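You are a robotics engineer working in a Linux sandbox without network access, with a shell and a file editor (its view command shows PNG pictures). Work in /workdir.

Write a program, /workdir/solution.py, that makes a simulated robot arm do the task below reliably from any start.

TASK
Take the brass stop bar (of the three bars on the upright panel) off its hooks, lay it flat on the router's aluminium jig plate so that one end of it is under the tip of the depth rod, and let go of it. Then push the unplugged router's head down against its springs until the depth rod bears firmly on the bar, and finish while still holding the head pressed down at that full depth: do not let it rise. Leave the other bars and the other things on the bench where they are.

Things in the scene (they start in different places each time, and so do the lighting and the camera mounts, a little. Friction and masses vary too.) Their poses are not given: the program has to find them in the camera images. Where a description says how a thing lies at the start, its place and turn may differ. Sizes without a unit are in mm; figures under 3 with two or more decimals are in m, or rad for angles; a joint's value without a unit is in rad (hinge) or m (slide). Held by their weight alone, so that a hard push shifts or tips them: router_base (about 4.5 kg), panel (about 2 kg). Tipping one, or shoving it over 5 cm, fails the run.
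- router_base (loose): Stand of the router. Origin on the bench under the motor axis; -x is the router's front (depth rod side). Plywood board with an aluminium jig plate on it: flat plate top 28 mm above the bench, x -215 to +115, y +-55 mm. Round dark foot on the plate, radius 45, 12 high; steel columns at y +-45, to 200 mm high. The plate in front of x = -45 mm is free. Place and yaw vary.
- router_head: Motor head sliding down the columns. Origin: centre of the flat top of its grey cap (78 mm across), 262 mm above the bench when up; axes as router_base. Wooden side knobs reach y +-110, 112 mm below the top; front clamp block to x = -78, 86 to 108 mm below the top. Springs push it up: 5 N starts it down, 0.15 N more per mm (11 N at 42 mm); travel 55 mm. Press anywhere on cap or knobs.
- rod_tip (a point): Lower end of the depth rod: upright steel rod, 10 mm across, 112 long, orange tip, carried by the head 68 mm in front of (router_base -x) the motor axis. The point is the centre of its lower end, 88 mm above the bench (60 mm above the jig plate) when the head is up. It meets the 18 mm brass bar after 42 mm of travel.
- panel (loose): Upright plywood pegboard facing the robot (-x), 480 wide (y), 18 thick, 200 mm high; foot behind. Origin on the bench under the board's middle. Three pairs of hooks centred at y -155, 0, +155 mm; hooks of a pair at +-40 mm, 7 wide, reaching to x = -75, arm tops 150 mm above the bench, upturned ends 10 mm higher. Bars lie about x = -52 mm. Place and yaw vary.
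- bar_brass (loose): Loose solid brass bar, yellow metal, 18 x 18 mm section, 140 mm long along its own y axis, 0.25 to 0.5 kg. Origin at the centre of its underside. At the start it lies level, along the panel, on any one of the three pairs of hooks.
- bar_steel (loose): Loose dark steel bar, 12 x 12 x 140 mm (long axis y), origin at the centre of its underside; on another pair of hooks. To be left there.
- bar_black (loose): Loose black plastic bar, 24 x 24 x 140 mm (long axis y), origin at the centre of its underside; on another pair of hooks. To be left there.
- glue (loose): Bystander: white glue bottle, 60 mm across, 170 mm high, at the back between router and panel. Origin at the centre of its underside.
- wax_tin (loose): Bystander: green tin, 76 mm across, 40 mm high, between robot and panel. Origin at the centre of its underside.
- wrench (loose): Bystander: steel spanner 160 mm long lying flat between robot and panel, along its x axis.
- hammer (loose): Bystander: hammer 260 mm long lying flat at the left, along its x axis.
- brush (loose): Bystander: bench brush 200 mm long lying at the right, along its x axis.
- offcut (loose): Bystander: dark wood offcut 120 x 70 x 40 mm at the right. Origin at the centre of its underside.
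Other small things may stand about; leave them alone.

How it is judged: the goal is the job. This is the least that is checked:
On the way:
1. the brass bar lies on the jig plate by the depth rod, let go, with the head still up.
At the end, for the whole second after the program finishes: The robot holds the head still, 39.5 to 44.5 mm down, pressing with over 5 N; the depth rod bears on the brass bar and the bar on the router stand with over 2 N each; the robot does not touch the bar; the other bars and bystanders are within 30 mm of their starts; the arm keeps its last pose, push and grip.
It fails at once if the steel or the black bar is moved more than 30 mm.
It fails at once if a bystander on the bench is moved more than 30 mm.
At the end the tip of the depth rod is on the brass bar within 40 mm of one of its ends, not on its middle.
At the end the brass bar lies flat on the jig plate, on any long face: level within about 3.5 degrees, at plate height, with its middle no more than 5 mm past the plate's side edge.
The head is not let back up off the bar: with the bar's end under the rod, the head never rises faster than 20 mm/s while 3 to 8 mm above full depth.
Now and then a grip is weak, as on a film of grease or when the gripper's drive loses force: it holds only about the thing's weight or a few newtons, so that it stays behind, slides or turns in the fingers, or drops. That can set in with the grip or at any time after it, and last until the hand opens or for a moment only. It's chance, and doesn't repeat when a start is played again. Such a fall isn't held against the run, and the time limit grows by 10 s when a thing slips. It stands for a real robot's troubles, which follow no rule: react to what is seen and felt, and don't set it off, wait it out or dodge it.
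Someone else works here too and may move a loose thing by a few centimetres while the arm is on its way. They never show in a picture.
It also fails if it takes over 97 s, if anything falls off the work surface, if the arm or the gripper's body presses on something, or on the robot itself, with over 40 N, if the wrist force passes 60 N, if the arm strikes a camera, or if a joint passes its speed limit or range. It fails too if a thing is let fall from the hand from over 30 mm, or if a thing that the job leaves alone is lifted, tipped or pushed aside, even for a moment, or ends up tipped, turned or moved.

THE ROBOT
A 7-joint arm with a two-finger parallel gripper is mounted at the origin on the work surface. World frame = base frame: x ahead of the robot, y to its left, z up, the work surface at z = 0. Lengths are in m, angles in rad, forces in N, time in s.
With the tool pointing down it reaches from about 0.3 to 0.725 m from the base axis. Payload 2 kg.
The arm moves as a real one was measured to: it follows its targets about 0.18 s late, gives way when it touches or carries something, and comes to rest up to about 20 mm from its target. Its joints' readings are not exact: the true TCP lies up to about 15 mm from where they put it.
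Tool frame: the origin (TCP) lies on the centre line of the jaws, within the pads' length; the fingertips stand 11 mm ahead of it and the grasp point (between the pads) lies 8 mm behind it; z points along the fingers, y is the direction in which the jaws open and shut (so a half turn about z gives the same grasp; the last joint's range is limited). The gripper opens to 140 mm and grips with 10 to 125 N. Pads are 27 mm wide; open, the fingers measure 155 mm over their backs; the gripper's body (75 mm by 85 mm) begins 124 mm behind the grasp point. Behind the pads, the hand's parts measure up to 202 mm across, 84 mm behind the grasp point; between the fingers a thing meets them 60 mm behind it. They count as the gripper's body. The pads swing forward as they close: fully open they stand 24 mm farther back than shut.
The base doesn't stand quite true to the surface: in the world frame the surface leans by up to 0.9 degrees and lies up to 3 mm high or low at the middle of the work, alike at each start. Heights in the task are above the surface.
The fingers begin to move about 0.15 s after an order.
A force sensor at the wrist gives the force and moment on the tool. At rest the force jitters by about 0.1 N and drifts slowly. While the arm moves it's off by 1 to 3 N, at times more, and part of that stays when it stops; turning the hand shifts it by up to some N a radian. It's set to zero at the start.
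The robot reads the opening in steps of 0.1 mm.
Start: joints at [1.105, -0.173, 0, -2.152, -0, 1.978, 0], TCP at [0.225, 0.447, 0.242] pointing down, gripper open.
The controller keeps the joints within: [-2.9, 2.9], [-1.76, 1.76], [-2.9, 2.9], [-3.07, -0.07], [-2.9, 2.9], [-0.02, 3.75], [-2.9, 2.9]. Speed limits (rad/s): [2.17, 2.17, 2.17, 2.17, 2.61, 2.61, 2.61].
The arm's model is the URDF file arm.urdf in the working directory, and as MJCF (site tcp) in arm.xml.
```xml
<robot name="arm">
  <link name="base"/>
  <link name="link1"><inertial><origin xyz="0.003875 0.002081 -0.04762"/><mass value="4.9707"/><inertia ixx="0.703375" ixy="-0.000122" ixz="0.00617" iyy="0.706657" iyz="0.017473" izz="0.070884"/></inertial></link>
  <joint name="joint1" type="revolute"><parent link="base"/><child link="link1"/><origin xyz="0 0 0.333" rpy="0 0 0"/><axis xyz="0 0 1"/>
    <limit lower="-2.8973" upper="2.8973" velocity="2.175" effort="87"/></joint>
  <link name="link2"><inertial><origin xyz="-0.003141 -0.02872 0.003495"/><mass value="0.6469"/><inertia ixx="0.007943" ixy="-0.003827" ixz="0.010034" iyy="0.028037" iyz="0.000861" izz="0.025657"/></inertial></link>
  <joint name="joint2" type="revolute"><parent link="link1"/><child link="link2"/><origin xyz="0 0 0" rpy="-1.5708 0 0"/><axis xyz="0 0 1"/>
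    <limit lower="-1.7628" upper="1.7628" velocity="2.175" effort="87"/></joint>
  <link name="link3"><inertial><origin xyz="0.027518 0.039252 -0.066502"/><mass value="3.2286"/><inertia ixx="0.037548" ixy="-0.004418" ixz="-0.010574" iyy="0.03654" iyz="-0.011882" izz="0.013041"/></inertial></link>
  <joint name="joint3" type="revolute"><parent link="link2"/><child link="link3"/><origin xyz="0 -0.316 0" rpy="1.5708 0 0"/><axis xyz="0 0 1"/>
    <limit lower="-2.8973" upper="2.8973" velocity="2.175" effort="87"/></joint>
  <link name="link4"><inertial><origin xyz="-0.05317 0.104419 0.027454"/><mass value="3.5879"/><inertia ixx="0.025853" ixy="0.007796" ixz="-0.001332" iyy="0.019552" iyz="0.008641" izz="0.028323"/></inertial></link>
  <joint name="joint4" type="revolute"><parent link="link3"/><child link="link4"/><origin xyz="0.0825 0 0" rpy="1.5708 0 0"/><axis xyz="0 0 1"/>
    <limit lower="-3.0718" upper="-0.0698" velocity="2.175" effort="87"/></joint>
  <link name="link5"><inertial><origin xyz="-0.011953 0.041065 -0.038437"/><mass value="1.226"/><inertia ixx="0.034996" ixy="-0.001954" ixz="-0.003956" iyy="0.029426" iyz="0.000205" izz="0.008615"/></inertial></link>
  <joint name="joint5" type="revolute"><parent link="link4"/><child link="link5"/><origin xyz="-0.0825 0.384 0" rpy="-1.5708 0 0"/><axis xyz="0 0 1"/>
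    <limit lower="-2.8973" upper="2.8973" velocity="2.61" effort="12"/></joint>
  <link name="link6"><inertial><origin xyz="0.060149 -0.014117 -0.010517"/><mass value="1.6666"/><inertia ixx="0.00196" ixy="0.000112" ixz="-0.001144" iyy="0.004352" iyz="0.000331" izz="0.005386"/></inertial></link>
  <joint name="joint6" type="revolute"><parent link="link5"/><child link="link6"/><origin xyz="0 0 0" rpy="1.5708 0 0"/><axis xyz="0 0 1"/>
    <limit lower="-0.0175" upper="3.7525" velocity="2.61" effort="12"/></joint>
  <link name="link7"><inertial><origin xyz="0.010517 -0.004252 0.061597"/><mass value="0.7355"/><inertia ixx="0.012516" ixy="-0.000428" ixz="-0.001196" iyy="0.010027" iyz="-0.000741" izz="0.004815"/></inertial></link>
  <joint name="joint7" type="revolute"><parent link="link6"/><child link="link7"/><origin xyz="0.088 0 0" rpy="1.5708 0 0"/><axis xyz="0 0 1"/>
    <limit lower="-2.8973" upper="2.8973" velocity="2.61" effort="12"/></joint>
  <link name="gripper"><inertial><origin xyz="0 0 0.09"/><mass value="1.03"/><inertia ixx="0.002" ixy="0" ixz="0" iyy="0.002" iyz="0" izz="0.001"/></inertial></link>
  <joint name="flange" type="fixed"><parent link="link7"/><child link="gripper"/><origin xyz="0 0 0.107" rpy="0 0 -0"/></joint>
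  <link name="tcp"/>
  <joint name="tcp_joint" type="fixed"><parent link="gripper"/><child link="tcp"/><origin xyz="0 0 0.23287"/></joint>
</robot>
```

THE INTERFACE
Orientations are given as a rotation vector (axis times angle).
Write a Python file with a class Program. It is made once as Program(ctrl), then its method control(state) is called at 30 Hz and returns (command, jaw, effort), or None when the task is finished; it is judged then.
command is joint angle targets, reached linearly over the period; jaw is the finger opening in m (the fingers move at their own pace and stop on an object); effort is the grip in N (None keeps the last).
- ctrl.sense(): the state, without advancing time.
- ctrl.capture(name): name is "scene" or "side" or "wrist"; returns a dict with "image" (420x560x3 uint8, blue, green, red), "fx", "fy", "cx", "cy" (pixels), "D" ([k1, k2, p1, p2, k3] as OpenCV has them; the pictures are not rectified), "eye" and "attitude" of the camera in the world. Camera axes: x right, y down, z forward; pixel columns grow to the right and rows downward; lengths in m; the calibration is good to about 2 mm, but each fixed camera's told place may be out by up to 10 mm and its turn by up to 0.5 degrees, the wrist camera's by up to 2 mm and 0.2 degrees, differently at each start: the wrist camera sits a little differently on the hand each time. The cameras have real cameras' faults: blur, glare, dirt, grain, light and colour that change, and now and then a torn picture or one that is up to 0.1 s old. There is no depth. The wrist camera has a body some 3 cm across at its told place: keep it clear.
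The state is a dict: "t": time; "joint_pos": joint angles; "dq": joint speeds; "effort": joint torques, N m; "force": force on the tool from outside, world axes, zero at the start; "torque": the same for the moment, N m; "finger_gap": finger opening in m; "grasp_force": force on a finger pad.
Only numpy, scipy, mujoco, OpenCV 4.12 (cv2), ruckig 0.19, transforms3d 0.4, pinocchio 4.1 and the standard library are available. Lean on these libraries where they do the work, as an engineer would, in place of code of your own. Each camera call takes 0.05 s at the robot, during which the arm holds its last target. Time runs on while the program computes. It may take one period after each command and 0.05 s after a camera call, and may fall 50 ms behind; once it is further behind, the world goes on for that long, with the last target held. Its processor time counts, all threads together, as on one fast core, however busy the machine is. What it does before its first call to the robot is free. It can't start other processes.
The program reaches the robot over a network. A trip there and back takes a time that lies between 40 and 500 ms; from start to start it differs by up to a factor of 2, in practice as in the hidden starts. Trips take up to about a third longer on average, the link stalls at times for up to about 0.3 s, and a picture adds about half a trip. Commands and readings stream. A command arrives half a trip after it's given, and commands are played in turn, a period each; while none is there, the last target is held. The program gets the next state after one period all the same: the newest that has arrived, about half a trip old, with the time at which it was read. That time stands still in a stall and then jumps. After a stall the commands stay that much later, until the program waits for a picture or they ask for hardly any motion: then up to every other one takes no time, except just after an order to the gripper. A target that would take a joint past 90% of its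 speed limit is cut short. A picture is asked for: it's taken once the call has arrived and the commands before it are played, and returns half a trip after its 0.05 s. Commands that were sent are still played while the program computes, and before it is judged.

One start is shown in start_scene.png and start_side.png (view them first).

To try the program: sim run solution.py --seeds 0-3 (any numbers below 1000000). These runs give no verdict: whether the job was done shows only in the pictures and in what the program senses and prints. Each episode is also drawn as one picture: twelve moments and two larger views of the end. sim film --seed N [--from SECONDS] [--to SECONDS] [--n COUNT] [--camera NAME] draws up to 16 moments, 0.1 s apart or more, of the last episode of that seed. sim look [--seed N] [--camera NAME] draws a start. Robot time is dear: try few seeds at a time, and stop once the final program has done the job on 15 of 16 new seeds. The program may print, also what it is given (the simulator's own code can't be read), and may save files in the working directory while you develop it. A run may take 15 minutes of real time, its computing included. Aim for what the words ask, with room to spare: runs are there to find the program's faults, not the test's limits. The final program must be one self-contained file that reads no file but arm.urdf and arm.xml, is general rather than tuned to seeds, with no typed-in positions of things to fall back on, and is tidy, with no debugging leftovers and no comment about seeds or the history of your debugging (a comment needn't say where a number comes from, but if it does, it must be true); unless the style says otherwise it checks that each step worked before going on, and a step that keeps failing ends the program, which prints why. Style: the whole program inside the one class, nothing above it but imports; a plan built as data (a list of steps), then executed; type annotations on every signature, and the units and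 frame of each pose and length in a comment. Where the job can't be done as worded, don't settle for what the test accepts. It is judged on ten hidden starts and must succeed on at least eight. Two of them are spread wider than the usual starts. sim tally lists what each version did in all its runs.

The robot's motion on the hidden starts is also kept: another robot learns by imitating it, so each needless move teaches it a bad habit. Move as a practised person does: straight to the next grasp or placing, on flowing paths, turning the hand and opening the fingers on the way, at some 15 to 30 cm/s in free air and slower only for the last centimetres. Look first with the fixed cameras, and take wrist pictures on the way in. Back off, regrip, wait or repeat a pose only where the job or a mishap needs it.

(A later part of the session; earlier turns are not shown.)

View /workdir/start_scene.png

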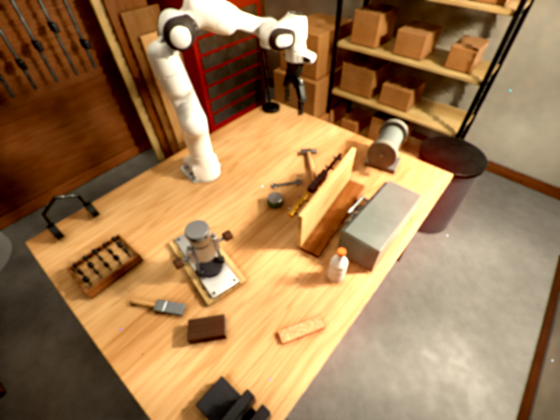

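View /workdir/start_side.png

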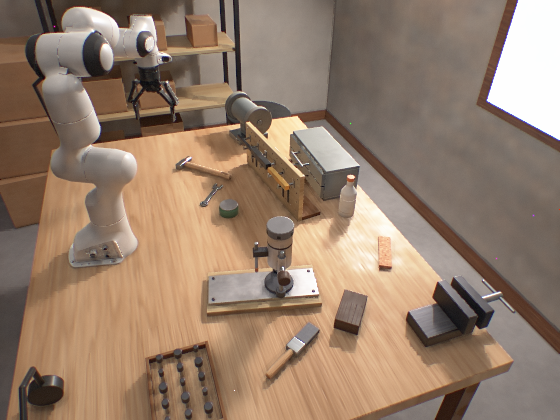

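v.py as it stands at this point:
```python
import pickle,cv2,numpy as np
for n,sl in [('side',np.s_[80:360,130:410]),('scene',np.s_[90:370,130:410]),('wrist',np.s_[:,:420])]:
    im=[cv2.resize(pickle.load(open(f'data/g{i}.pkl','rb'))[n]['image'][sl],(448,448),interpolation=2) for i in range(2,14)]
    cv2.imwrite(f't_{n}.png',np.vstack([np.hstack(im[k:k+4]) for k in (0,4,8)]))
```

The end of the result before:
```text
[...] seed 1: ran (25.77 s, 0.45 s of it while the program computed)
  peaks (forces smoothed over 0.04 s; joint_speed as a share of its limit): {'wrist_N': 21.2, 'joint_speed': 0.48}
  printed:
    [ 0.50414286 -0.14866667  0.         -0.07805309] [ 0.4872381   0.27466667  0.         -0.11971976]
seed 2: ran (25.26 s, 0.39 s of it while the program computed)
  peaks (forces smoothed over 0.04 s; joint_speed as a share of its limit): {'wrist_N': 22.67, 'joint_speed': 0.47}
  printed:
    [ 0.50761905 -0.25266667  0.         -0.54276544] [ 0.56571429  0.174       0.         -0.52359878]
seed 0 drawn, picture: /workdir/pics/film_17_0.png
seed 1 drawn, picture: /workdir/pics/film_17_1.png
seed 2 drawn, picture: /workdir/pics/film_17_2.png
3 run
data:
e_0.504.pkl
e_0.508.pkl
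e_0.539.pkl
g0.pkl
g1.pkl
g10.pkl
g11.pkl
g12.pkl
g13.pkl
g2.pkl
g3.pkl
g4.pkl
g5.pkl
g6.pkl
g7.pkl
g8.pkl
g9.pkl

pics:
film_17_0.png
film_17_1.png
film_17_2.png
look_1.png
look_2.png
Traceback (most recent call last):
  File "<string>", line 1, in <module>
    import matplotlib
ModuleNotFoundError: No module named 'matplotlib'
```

```bash
cd /workdir; cat > v.py <<'E'
import pickle,cv2,numpy as np,mujoco
from scipy.spatial.transform import Rotation
np.set_printoptions(precision=1,suppress=True,linewidth=200)
D=[pickle.load(open(f'data/e_{n}.pkl','rb')) for n in('0.539','0.504','0.508')]
cv2.imwrite('t.png',np.vstack([np.hstack([d['pics'][k][1]['image'] for d in D]) for k in range(5)]))
m=mujoco.MjModel.from_xml_path('arm.xml');dd=mujoco.MjData(m)
def fk(q): dd.qpos[:]=q;mujoco.mj_kinematics(m,dd);return dd.site_xpos[0].copy()
for d in D[:1]:
  for i,(st,q,p) in enumerate(d['log']):
    if i%6==0: print(i,'%.2f'%st['t'],p[:3]*1e3,(fk(st['joint_pos'])-p[:3])*1e3,(st['joint_pos']-q)*1e3,st['force'],'%.1f'%(st['finger_gap']*1e3))
for d in D[1:]:
  print()
  for i,(st,q,p) in enumerate(d['log']):
    if i%6==0 and i>len(d['log'])-130: print(i,'%.2f'%st['t'],p[:3]*1e3,(fk(st['joint_pos'])-p[:3])*1e3,(st['joint_pos']-q)*1e3,st['force'],'%.1f'%(st['finger_gap']*1e3))
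E
python v.py
```

View /workdir/t.png

View /workdir/pics/film_17_0.png

```text
0 0.00 [224.5 446.6 239.8] [-0.  0. -0.] [ 0.   4.4 -0.   5.8  0.  -5.9  0.1] [0. 0. 0.] 139.9
6 0.99 [227.6 443.6 240.6] [-3.1  3.  -0.8] [ 8.3 11.4 -0.  11.8 -0.  -7.5 19.1] [0.  0.  0.1] 139.9
12 1.20 [241.1 430.2 244.1] [-16.7  16.3  -4.8] [ 46.   42.2  -0.   36.7  -1.6 -14.3 105.1] [ 0.2  0.3 -0.5] 107.3
18 1.40 [267.7 404.  251. ] [-40.1  40.8 -11.9] [118.6  93.3  -0.   75.9 -11.2 -24.2 261.9] [-0.8  1.1 -0.4] 57.2
24 1.57 [305.  367.2 260.7] [-62.   66.9 -21.1] [204.9 137.4  -0.  100.9 -38.8 -28.5 441.2] [-1.   1.3 -0.4] 45.0
30 1.77 [347.9 324.8 271.8] [-73.6  81.8 -26.1] [275.8 122.8  -0.5  73.  -85.4 -13.9 585.8] [-0.9  1.8 -0.7] 45.0
36 2.00 [389.7 283.6 282.6] [-68.2  75.4 -23.1] [ 277.    38.4   -4.8   -9.9 -103.9   25.5  577.6] [-0.6  0.1  0.4] 45.0
42 2.19 [423.9 249.9 291.5] [-60.   66.3 -21.1] [247.2 -41.2  -7.7 -92.7 -94.1  78.3 513.9] [-0.7  0.3  0.5] 45.0
48 2.38 [446.1 227.9 297.2] [-47.2  47.2 -21.3] [ 183.   -91.4   -8.2 -151.4  -68.   115.8  385.2] [-1.  -0.8 -0.2] 45.0
54 2.59 [455.6 218.5 299.7] [-27.5  18.6 -13. ] [  90.5  -88.1   -8.2 -129.   -36.7   88.4  197.4] [-1.1 -1.   0.5] 45.0
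60 2.80 [456.8 217.4 300. ] [-8.8  1.1 -8.2] [ 30.6 -44.4  -8.2 -70.1 -19.1  51.6  69.8] [ 0.  -0.8 -0. ] 45.0
66 3.00 [456.8 217.4 300. ] [ 0.1 -3.6 -8.3] [ 11.6 -13.6  -8.2 -36.2 -13.8  35.4  23.9] [-0.6 -1.   0.2] 45.0
72 3.19 [456.8 217.4 300. ] [ 1.5 -3.1 -8.4] [ 11.2  -6.   -8.1 -27.7 -13.3  31.4  18.3] [-0.7 -0.3 -0.1] 45.0
78 3.39 [456.8 217.4 300. ] [ 1.5 -3.  -7.8] [ 11.2  -6.   -8.1 -26.2 -13.3  29.9  17.7] [-0.8 -0.2  0.4] 45.0
84 3.83 [456.8 217.4 295.8] [ 1.5 -3.  -3.5] [ 10.8  -6.9  -8.1 -16.4 -13.9  19.3  19.4] [-1.3 -0.2  0.1] 45.0
90 4.03 [456.8 217.4 272.6] [ 1.5 -3.  19.7] [  8.6 -14.2  -8.1  34.8 -17.7 -38.4  30. ] [-1.2 -0.1  0.3] 45.0
96 4.23 [456.8 217.4 244.9] [ 0.8 -3.  43.9] [   5.9  -22.4   -8.1   89.3  -22.7 -107.1   40.5] [-0.6 -0.5  1.4] 45.0
102 4.43 [456.8 217.4 235. ] [-1.9 -3.7 32.3] [   4.9  -11.2   -8.    75.5  -20.7 -101.    33.7] [-1.3  0.   0.8] 45.0
108 4.62 [456.8 217.4 235. ] [-2.1 -4.5  5.1] [  4.9  10.3  -7.3  31.  -16.4 -44.8  21. ] [-0.7 -0.6 -0.7] 45.0
114 4.80 [456.8 217.4 235. ] [-3.1 -5.  -4.6] [  4.9  19.   -6.9  16.7 -15.2 -27.8  17.2] [-0.8 -0.1 -0.7] 45.0
120 5.03 [456.8 217.4 235. ] [-2.9 -4.8 -4.6] [  4.9  19.1  -6.9  16.4 -14.5 -26.7  17.2] [-1.1 -0.1  0.1] 45.0
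126 5.47 [457.1 216.6 235. ] [-3.1 -4.  -4.6] [  6.5  19.   -6.9  16.3 -14.4 -26.2  18.7] [-1.1 -0.2  0.3] 45.0
132 5.66 [462.4 202.3 235. ] [-8.4 10.3 -4.6] [ 37.   16.6  -6.9  12.4 -13.4 -18.7  47.9] [-0.7 -0.2  0.1] 45.0
138 5.86 [475.4 167.  235. ] [-21.1  45.   -4.6] [110.4   4.9  -6.9  -3.6 -10.    0.1 115.6] [-1.1  0.7  0.3] 45.0
144 6.08 [491.8 122.3 235. ] [-29.6  71.8  -4.6] [163.6 -21.7  -6.9 -37.   -4.3  24.4 161.8] [-1.4  1.5  0.6] 45.0
150 6.27 [504.8  87.  235. ] [-28.2  68.5  -4.9] [151.9 -50.9  -6.9 -73.7   1.2  44.3 148.4] [-1.8 -0.5  0.3] 45.0
156 6.46 [510.1  72.7 235. ] [-17.7  39.2  -5.8] [ 88.4 -51.7  -6.9 -78.3   3.7  51.1  88.1] [-1.  -1.  -0.1] 45.0
162 6.67 [510.3  71.9 235. ] [-5.6  7.  -6.6] [ 21.7 -23.9  -6.9 -47.2   3.8  37.9  26.4] [-0.6 -1.2  0.6] 45.0
168 6.88 [510.3  71.9 235. ] [-0.8 -0.7 -7.4] [  5.9  -7.8  -6.9 -29.9   3.8  31.7  11.6] [-0.8 -0.6  0.3] 45.0
174 7.05 [510.3  71.9 235. ] [-0.3 -0.3 -7.3] [  5.9  -5.3  -6.4 -26.7   3.8  30.   11.6] [-1.  -0.3  0.4] 45.0
180 7.27 [510.3  71.9 235. ] [-0.3 -0.3 -7. ] [  5.9  -5.3  -6.3 -25.9   3.8  29.2  11.5] [-1.4 -0.   0.2] 45.0
186 7.68 [509.   68.3 235.3] [ 1.   3.3 -7.2] [ 13.4   3.6  -6.4 -15.6   2.3  24.5  -5.3] [-1.1 -0.1  0.4] 45.0
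192 7.89 [503.2  52.  236.4] [ 6.8 19.6 -8.4] [ 47.4  43.1  -6.3  29.6  -4.    3.8 -81.3] [-0.9 -0.1  0.3] 20.6
198 8.10 [491.4  19.1 238.7] [ 19.3  47.6 -10.7] [ 106.5  118.7   -6.4  112.7  -12.6  -35.  -224.8] [-0.7  1.1  0.6] 18.1
204 8.29 [474.3 -29.  242. ] [ 34.8  74.9 -13.6] [ 166.1  206.    -6.3  202.5  -14.8  -85.3 -372.5] [ 0.6  0.9 -0.3] 18.1
210 8.50 [453.5 -87.  246.1] [ 42.   91.5 -14.1] [ 200.8  239.6   -6.4  231.1    0.4 -122.7 -490.2] [0.2 0.8 0.1] 18.1
216 8.68 [ 431.8 -147.6  250.3] [ 47.5 104.  -12.8] [ 218.4  218.2   -7.2  203.1   37.5 -126.1 -596.8] [ 0.2 -0.4 -0.5] 18.1
222 8.90 [ 412.  -203.   254.2] [43.3 98.  -9.9] [ 186.4  135.3   -9.3  120.9   86.5 -102.4 -599.5] [ 0.3 -1.   0. ] 18.1
228 9.09 [ 396.5 -246.4  257.2] [35.2 85.5 -8.4] [ 149.1   58.2   -9.8   49.6  102.9  -75.1 -552.5] [-0.5 -1.5  1. ] 18.1
234 9.29 [ 386.7 -273.7  259.1] [23.2 61.6 -6.8] [ 100.2    8.9   -9.8    5.1   86.9  -46.9 -415.5] [ 0.9 -1.3 -0.4] 18.1
240 9.45 [ 382.7 -285.1  259.9] [14.2 41.3 -5.8] [  64.6   -2.9   -9.8   -6.1   64.3  -31.1 -287.6] [ 1.  -1.5  0.9] 18.1
246 9.68 [ 382.2 -286.5  260. ] [ 1.  15.5 -4.6] [  20.9   -4.2   -9.8   -7.4   29.7  -18.7 -108.9] [ 1.1 -2.   0.4] 18.1
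252 9.88 [ 382.2 -286.5  260. ] [-3.3  8.1 -4.2] [  8.2  -4.2  -9.8  -7.4  19.  -15.5 -45.5] [ 0.7 -1.8  0.1] 18.1
258 10.09 [ 382.2 -286.5  260. ] [-3.6  7.3 -4.2] [  7.   -4.2  -9.8  -7.4  17.7 -15.  -30.5] [ 0.8 -1.4  0.4] 18.1
264 10.30 [ 382.2 -286.5  260. ] [-3.6  7.3 -4.1] [  7.1  -4.2  -9.8  -7.4  17.7 -14.9 -28.5] [ 0.9 -1.5  0.4] 18.1
270 10.72 [ 382.5 -286.7  255.4] [-3.9  7.5  0.5] [  7.   -8.5  -9.8   1.   17.6 -27.6 -28.1] [ 0.7 -1.6  0.1] 18.1
276 10.92 [ 384.3 -287.9  226. ] [-5.7  8.7 29.8] [   6.5  -40.4   -9.8   50.8   16.9 -109.2  -27.5] [ 1.  -1.4  0.4] 18.1
282 11.13 [ 387.3 -290.   178.9] [-5.5  8.1 70.7] [   5.6  -97.2   -9.8  109.    15.5 -218.2  -26. ] [ 0.8 -1.9  1.9] 18.1
288 11.32 [ 389.7 -291.6  141.3] [-4.4  6.2 78.8] [   4.8 -131.3   -9.8  101.3   13.7 -239.6  -24.5] [ 0.3 -2.1  1.1] 18.1
294 11.53 [ 390.4 -292.1  130. ] [-3.5  3.7 38.1] [   4.5  -75.8   -9.8   41.7   13.1 -127.3  -23.9] [ 0.6 -2.  -0.4] 18.1
300 11.72 [ 390.4 -292.1  130. ] [-3.5  2.6  4.6] [  4.5  -9.5  -9.8  12.8  13.  -41.3 -23.8] [ 0.7 -1.9 -0.9] 18.1
306 11.93 [ 390.4 -292.1  130. ] [-3.1  2.  -6.2] [  4.5  17.6  -9.8  10.5  13.1 -18.  -23.9] [ 1.1 -1.5 -0.2] 18.1
312 12.13 [ 390.4 -292.1  130. ] [-2.9  1.7 -6. ] [  4.5  17.6  -9.8  10.5  13.1 -16.8 -23.9] [ 0.8 -1.5  0. ] 18.1
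318 12.56 [ 390.5 -292.2  131. ] [-2.9  1.8 -7. ] [  4.5  19.2  -9.8   9.2  13.1 -13.8 -23.9] [ 0.9 -1.5  0.2] 18.1
324 12.77 [ 392.1 -293.3  149.7] [ -4.5   2.9 -25.7] [  4.6  47.9  -9.8 -17.8  14.3  41.9 -25.3] [ 1.  -1.7  0.3] 18.1
330 12.95 [ 396.1 -296.   195.9] [ -8.    5.2 -70.8] [  4.7 101.4  -9.8 -95.1  16.4 174.9 -28. ] [ 0.4 -1.4 -0.5] 18.1
336 13.16 [ 401.2 -299.5  254.1] [  -6.3    4.  -109.8] [   4.6  118.2   -9.8 -186.7   18.1  298.4  -30.7] [ 0.9 -1.5 -1.1] 18.1
342 13.34 [ 405.2 -302.3  300.3] [  -4.4    3.8 -111. ] [   4.4   77.4   -9.8 -218.7   19.   289.9  -32.3] [ 1.5 -1.6 -0.6] 18.1
348 13.56 [ 406.8 -303.4  319. ] [ -0.2   2.2 -61.3] [   4.3   18.    -9.8 -143.3   19.2  165.5  -32.5] [ 0.7 -1.5  0.9] 18.1
354 13.76 [ 407.6 -303.9  319.9] [  2.1   1.2 -17.6] [  4.2  -6.7  -9.8 -57.2  19.3  65.3 -30.8] [ 0.8 -1.5  1.8] 18.1
360 13.97 [ 420.6 -312.8  319. ] [-9.3  9.  -3. ] [  2.2 -74.6  -9.8 -92.   20.3  54.5 -32.3] [ 0.6 -1.6  0.9] 18.1
366 14.17 [ 452.6 -334.8  316.5] [-41.2  30.6  -1.3] [  -2.  -235.6   -9.8 -269.7   22.2  115.7  -37.2] [ 0.2 -0.7  0.3] 0.0
372 14.35 [ 493.1 -362.6  313.5] [-72.7  51.6   2.9] [  -6.3 -402.8   -8.8 -483.3   23.3  207.   -40.3] [-0.1 -0.7  0.2] 0.0
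378 14.57 [ 525.2 -384.6  311. ] [-74.4  52.2   6.7] [  -9.2 -433.8   -5.4 -564.1   22.6  256.4  -38.2] [ 0.4 -1.4  0.9] 0.0
384 14.77 [ 538.1 -393.5  310.1] [-48.3  33.8   3.4] [  -9.5 -308.9   -3.  -436.3   21.4  210.   -34.6] [ 1.3 -1.3  1.3] 0.0
390 14.95 [ 538.8 -394.   310. ] [-18.4  13.   -5.2] [  -7.6 -134.3   -2.9 -215.1   20.1  115.7  -31.3] [ 1.5 -2.4 -0.3] 0.0
396 15.16 [ 538.8 -394.   310. ] [ -0.7   0.4 -12.3] [ -6.5 -24.9  -2.9 -71.1  18.9  57.6 -29.2] [ 1.3 -1.7 -0.7] 0.0
402 15.36 [ 538.8 -394.   310. ] [ 2.6 -2.1 -9.7] [ -6.3  -5.8  -2.9 -36.   18.5  40.4 -28.6] [ 1.1 -1.8 -0.3] 0.0
408 15.55 [ 538.8 -394.   309.3] [ 3.  -2.2 -5.6] [ -6.2  -5.5  -2.9 -25.4  18.5  32.6 -28.3] [ 0.8 -1.8 -0.1] 0.0
414 15.74 [ 538.8 -394.   305.3] [ 3.  -2.2 -1.3] [ -6.2  -3.5  -2.9 -11.6  18.4  20.8 -28.2] [ 1.  -1.5 -0.1] 0.0
420 15.96 [ 538.8 -394.   301.3] [ 3.  -2.2  2.3] [ -6.2  -1.1  -2.9   1.4  18.4   9.7 -28.2] [ 0.8 -1.4  0. ] 0.0
426 16.13 [ 538.8 -394.   297.3] [ 2.9 -2.2  4.6] [ -6.2   3.2  -2.9  14.1  18.3  -1.3 -28.1] [ 0.8 -1.5  0.1] 0.0
432 16.36 [ 538.8 -394.   293.3] [ 2.8 -2.1  4.9] [ -6.2  10.   -2.9  26.4  18.3 -12.3 -28. ] [ 1.  -1.5  0.1] 0.0
438 16.55 [ 538.8 -394.   289.3] [ 2.3 -1.8  5.8] [ -6.2  15.   -2.9  37.2  18.2 -23.1 -27.9] [ 0.8 -1.2  0.1] 0.0
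444 16.77 [ 538.8 -394.   285.3] [ 0.9 -0.7  6.4] [ -6.2  17.   -2.9  43.1  18.2 -33.8 -27.8] [ 0.7 -1.6  0.1] 0.0
450 16.96 [ 538.8 -394.   281.3] [-0.7  0.4  7.1] [ -6.2  17.9  -2.9  47.7  18.2 -44.  -27.8] [ 0.7 -1.6 -0. ] 0.0
456 17.15 [ 538.8 -394.   277.3] [-1.   0.6  7.3] [ -6.2  18.7  -2.9  49.5  18.2 -46.8 -27.8] [ 0.5 -1.5  0.2] 0.0
462 17.37 [ 538.8 -394.   273.3] [-0.9  0.4  8.2] [ -6.2  19.1  -2.9  52.6  18.  -49.5 -27.8] [-0.6 -0.5  4.7] -0.0
468 17.56 [ 538.8 -394.   269.3] [-0.9  0.4 12.2] [ -6.2  19.5  -2.9  63.3  18.  -59.7 -27.6] [-0.8 -0.6  5.4] -0.0
474 17.77 [ 538.8 -394.   265.3] [-0.8  0.4 14.5] [ -6.2  19.7  -2.9  69.6  18.  -66.  -27.5] [-1.3 -0.2  6. ] -0.0
480 17.96 [ 538.8 -394.   261.3] [-0.8  0.4 15. ] [ -6.2  19.8  -2.9  71.1  18.  -67.9 -27.5] [-1.1  0.1  6.5] -0.0
486 18.13 [ 538.8 -394.   257.3] [-0.8  0.3 15.9] [ -6.2  19.8  -2.9  73.4  18.  -70.5 -27.5] [-1.4  0.1  7.1] -0.0
492 18.36 [ 538.8 -394.   253.3] [-0.8  0.3 16.1] [ -6.2  19.5  -2.9  73.6  18.  -71.3 -27.5] [-1.4  0.2  7.8] -0.0
498 18.57 [ 538.8 -394.   249.3] [-0.8  0.3 16.6] [ -6.2  19.   -2.9  74.2  18.  -72.6 -27.5] [-1.6  0.5  8.2] -0.0
504 18.75 [ 538.8 -394.   245.3] [-0.8  0.2 18.1] [ -6.2  18.   -2.9  76.2  18.  -75.3 -27.4] [-1.5  0.3  8.4] -0.0
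510 18.95 [ 538.8 -394.   241.3] [-0.8  0.2 19.3] [ -6.2  16.2  -2.9  76.5  18.  -76.6 -27.4] [-1.4  0.5  8.6] -0.0
516 19.15 [ 538.8 -394.   237.3] [-0.8  0.2 20.1] [ -6.2  14.6  -2.9  76.2  18.  -77.3 -27.5] [-1.4  0.3  9.3] -0.0
522 19.37 [ 538.8 -394.   233.3] [-0.8  0.2 20.7] [ -6.1  13.   -2.9  75.1  18.  -77.2 -27.5] [-2.   0.4  9.6] -0.0
528 19.57 [ 538.8 -394.   229.3] [-0.8  0.2 21.6] [ -6.1  11.3  -2.9  74.8  18.  -78.  -27.5] [-1.6  0.4 10.5] -0.0
534 19.76 [ 538.8 -394.   225.3] [-0.8  0.1 22.6] [ -6.1   9.7  -2.9  74.9  18.  -79.1 -27.5] [-1.9  0.6 10.5] -0.0
540 19.95 [ 538.8 -394.   221.3] [-0.8  0.1 23.6] [ -6.1   8.   -2.9  74.9  18.  -80.2 -27.5] [-2.1  0.4 11.3] -0.0
546 20.14 [ 538.8 -394.   217.3] [-0.8  0.1 24.6] [ -6.    6.3  -2.9  74.9  18.  -81.4 -27.5] [-2.1  0.4 11.7] -0.0
552 20.35 [ 538.8 -394.   213.3] [-0.8  0.1 25.3] [ -6.    4.6  -2.9  74.2  18.  -81.8 -27.5] [-2.1  0.7 12. ] -0.0
558 20.57 [ 538.8 -394.   209.3] [-0.8  0.1 26. ] [ -6.    2.9  -2.9  73.2  18.  -81.9 -27.5] [-2.1  0.8 12.5] -0.0
564 20.74 [ 538.8 -394.   205.3] [-0.8  0.  27.2] [ -6.    1.1  -2.9  73.7  18.  -83.7 -27.5] [-2.5  0.8 12.6] -0.0
570 20.95 [ 538.8 -394.   201.3] [-0.8  0.  28. ] [ -5.9  -0.9  -2.9  72.8  18.  -84.1 -27.5] [-2.4  1.  13.6] -0.0
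576 21.15 [ 538.8 -394.   197.3] [-0.8 -0.  29. ] [ -5.9  -2.9  -2.9  72.1  18.  -84.7 -27.4] [-2.1  1.1 13.9] -0.0
582 21.36 [ 538.8 -394.   193.3] [-0.8  0.  32.7] [ -5.9  -7.8  -2.9  73.8  18.  -89.1 -27.5] [-2.8  1.3 16.8] -0.0
588 21.56 [ 538.8 -394.   193.3] [-0.9  0.1 32.6] [ -5.9 -11.1  -2.9  68.1  18.  -84.1 -27.5] [-3.2  1.7 18.9] -0.0
594 21.76 [ 538.8 -394.   193.3] [-0.9  0.1 32.6] [ -5.8 -14.3  -2.9  62.6  18.  -79.2 -27.5] [-3.4  1.9 20. ] -0.0
600 21.95 [ 538.8 -394.   193.3] [-0.9  0.1 32.6] [ -5.8 -15.7  -2.9  60.3  18.  -77.2 -27.5] [-3.4  1.6 19.9] -0.0
606 22.15 [ 538.8 -394.   193.3] [-0.9  0.1 32.6] [ -5.8 -15.9  -2.9  60.   18.  -76.9 -27.5] [-3.5  1.9 19.9] -0.0
612 22.35 [ 538.8 -394.   193.3] [-0.9  0.1 32.6] [ -5.8 -15.9  -2.9  60.   18.  -76.9 -27.5] [-3.2  2.1 19.8] -0.0
618 22.53 [ 538.8 -394.   193.3] [-0.9  0.1 32.6] [ -5.8 -15.9  -2.9  60.   18.  -76.9 -27.5] [-3.1  1.8 19.9] -0.0
624 22.75 [ 538.8 -394.   193.3] [-0.9  0.1 32.5] [ -5.8 -15.9  -2.9  60.   18.  -76.9 -27.5] [-3.1  1.9 19.8] -0.0
630 22.95 [ 538.8 -394.   193.3] [-0.9  0.1 32.6] [ -5.8 -15.9  -2.9  60.   18.  -76.9 -27.5] [-3.2  1.8 20. ] -0.0

510 19.98 [ 504.1 -148.7  241.3] [-2.4  1.4 22.1] [ -7.5  -5.9  -1.5  53.2  18.3 -72.4 -29.5] [-3.1  0.9  8. ] -0.0
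516 20.18 [ 504.1 -148.7  237.3] [-2.4  1.4 23.1] [ -7.5  -8.3  -1.6  52.8  18.3 -73.2 -29.5] [-3.2  1.3  8.7] -0.0
522 20.39 [ 504.1 -148.7  233.3] [-2.4  1.4 23.8] [ -7.4 -10.8  -1.5  51.7  18.3 -73.1 -29.5] [-2.8  1.   9.2] -0.0
528 20.60 [ 504.1 -148.7  229.3] [-2.4  1.4 24.7] [ -7.4 -13.4  -1.5  50.8  18.3 -73.4 -29.5] [-3.3  1.2  9.4] -0.0
534 20.79 [ 504.1 -148.7  225.3] [-2.4  1.4 25.9] [ -7.3 -16.1  -1.5  50.5  18.3 -74.5 -29.5] [-3.2  1.3 10.2] -0.0
540 20.99 [ 504.1 -148.7  221.3] [-2.5  1.4 26.9] [ -7.3 -19.   -1.5  49.7  18.3 -75.1 -29.5] [-3.   1.1 10. ] -0.0
546 21.19 [ 504.1 -148.7  217.3] [-2.5  1.4 28. ] [ -7.2 -22.   -1.5  48.9  18.3 -75.7 -29.5] [-3.1  1.3 10.7] -0.0
552 21.40 [ 504.1 -148.7  213.3] [-2.5  1.4 28.9] [ -7.2 -24.9  -1.5  47.8  18.3 -76.1 -29.5] [-3.3  1.3 11.2] -0.0
558 21.60 [ 504.1 -148.7  209.3] [-2.5  1.4 29.8] [ -7.1 -27.   -1.5  47.6  18.3 -77.2 -29.5] [-3.6  1.  11.6] -0.0
564 21.79 [ 504.1 -148.7  205.3] [-2.5  1.3 30.7] [ -7.1 -28.8  -1.5  47.9  18.3 -78.9 -29.5] [-3.2  1.6 12.1] -0.0
570 21.98 [ 504.1 -148.7  201.3] [-2.5  1.3 31.6] [ -7.  -30.6  -1.5  48.2  18.3 -80.7 -29.5] [-3.8  1.3 12.6] -0.0
576 22.17 [ 504.1 -148.7  197.3] [-2.5  1.3 32.7] [ -7.  -32.7  -1.5  48.7  18.3 -82.9 -29.5] [-3.5  1.4 13.1] -0.0
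582 22.40 [ 504.1 -148.7  193.3] [-2.5  1.3 32.9] [ -6.9 -34.2  -1.5  47.7  18.3 -82.9 -29.5] [-4.1  1.6 13.6] -0.0
588 22.58 [ 504.1 -148.7  190.7] [-2.4  1.3 33.2] [ -6.9 -35.4  -1.5  47.   18.3 -82.9 -29.5] [-5.7  1.7 16.7] -0.0
594 22.80 [ 504.1 -148.7  190.7] [-2.4  1.3 33.2] [ -6.9 -35.4  -1.5  46.9  18.3 -82.9 -29.5] [-5.9  1.9 18.9] -0.0
600 22.98 [ 504.1 -148.7  190.7] [-2.4  1.3 33.1] [ -6.9 -35.4  -1.5  46.8  18.3 -82.7 -29.5] [-6.4  1.7 20.3] -0.0
606 23.18 [ 504.1 -148.7  190.7] [-2.4  1.3 33.1] [ -6.9 -35.4  -1.5  46.8  18.3 -82.7 -29.5] [-6.5  1.7 20.5] -0.0
612 23.38 [ 504.1 -148.7  190.7] [-2.4  1.3 33.1] [ -6.9 -35.4  -1.5  46.8  18.3 -82.7 -29.5] [-6.2  2.  20.8] -0.0
618 23.59 [ 504.1 -148.7  190.7] [-2.4  1.3 33.1] [ -6.9 -35.4  -1.5  46.8  18.3 -82.7 -29.5] [-6.4  1.9 20.6] -0.0
624 23.78 [ 504.1 -148.7  190.7] [-2.4  1.3 33.1] [ -6.9 -35.4  -1.5  46.8  18.3 -82.7 -29.5] [-6.2  2.1 20.5] -0.0
630 24.00 [ 504.1 -148.7  190.7] [-2.4  1.3 33.1] [ -6.9 -35.4  -1.5  46.8  18.3 -82.7 -29.5] [-6.3  2.2 20.7] -0.0
636 24.17 [ 504.1 -148.7  190.7] [-2.4  1.3 33.1] [ -6.9 -35.4  -1.5  46.8  18.3 -82.7 -29.5] [-6.3  2.1 20.4] -0.0

516 19.66 [ 507.6 -252.7  237.3] [-3.2 -1.9 23.2] [  9.3  -4.7  -6.4  56.5 -16.  -73.2  19.5] [-2.6  0.6  8.6] 0.0
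522 19.85 [ 507.6 -252.7  233.3] [-3.2 -1.9 24.2] [  9.2  -6.9  -6.4  56.3 -16.  -74.2  19.5] [-3.   0.3  9. ] 0.0
528 20.05 [ 507.6 -252.7  229.3] [-3.2 -1.9 25.2] [  9.2  -9.2  -6.4  55.8 -16.  -74.8  19.5] [-2.9  0.4  9.7] 0.0
534 20.25 [ 507.6 -252.7  225.3] [-3.2 -1.9 26.2] [  9.1 -11.7  -6.4  55.1 -16.  -75.4  19.5] [-2.7  0.6 10.2] 0.0
540 20.45 [ 507.6 -252.7  221.3] [-3.2 -1.9 27.3] [  9.1 -14.3  -6.4  54.4 -16.  -76.   19.5] [-3.1  0.6 10.5] 0.0
546 20.65 [ 507.6 -252.7  217.3] [-3.3 -1.9 28.3] [  9.  -17.   -6.4  53.6 -16.  -76.6  19.5] [-3.1  0.7 10.8] 0.0
552 20.85 [ 507.6 -252.7  213.3] [-3.3 -1.9 29.4] [  8.9 -19.8  -6.4  52.7 -16.  -77.   19.5] [-3.1  0.5 11.3] 0.0
558 21.03 [ 507.6 -252.7  209.3] [-3.3 -1.9 30.7] [  8.9 -22.7  -6.4  52.4 -16.  -78.3  19.5] [-3.   0.9 11.6] 0.0
564 21.22 [ 507.6 -252.7  205.3] [-3.3 -1.9 32.1] [  8.8 -25.7  -6.4  51.9 -16.  -79.5  19.5] [-3.4  1.2 12.2] 0.0
570 21.45 [ 507.6 -252.7  201.3] [-3.3 -1.9 32.7] [  8.8 -28.6  -6.4  49.7 -16.  -78.5  19.5] [-3.5  0.4 12.7] 0.0
576 21.66 [ 507.6 -252.7  197.3] [-3.3 -1.9 33.5] [  8.7 -30.7  -6.4  49.  -16.  -79.2  19.5] [-3.4  0.6 13.3] 0.0
582 21.85 [ 507.6 -252.7  193.3] [-3.3 -1.9 34.4] [  8.6 -32.5  -6.4  49.1 -16.  -80.7  19.5] [-3.4  0.4 13.6] 0.0
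588 22.02 [ 507.6 -252.7  189.3] [-3.3 -1.9 35.6] [  8.6 -34.5  -6.4  49.8 -16.  -83.1  19.5] [-3.8  0.4 14.9] 0.0
594 22.24 [ 507.6 -252.7  188.7] [-3.3 -1.9 36.1] [  8.6 -35.2  -6.4  50.5 -16.  -84.3  19.5] [-4.6  1.4 18.2] 0.0
600 22.46 [ 507.6 -252.7  188.7] [-3.3 -1.9 36. ] [  8.6 -35.2  -6.4  50.2 -16.  -84.   19.5] [-6.   1.8 21.5] 0.0
606 22.63 [ 507.6 -252.7  188.7] [-3.3 -1.9 36. ] [  8.5 -35.1  -6.4  50.2 -16.  -84.   19.5] [-6.2  2.3 21.9] 0.0
612 22.84 [ 507.6 -252.7  188.7] [-3.3 -1.9 36. ] [  8.5 -35.1  -6.4  50.2 -16.  -84.   19.5] [-6.   1.8 21.8] 0.0
618 23.06 [ 507.6 -252.7  188.7] [-3.3 -1.9 36. ] [  8.5 -35.1  -6.4  50.2 -16.  -84.   19.5] [-6.2  1.8 22. ] 0.0
624 23.26 [ 507.6 -252.7  188.7] [-3.3 -1.9 36. ] [  8.6 -35.2  -6.4  50.2 -16.  -84.   19.5] [-6.3  2.  21.9] 0.0
630 23.45 [ 507.6 -252.7  188.7] [-3.3 -1.9 36. ] [  8.6 -35.2  -6.4  50.2 -16.  -84.   19.5] [-6.1  2.  21.9] 0.0
636 23.64 [ 507.6 -252.7  188.7] [-3.3 -1.9 36. ] [  8.5 -35.1  -6.4  50.2 -16.  -84.   19.5] [-6.1  1.9 21.7] 0.0
```

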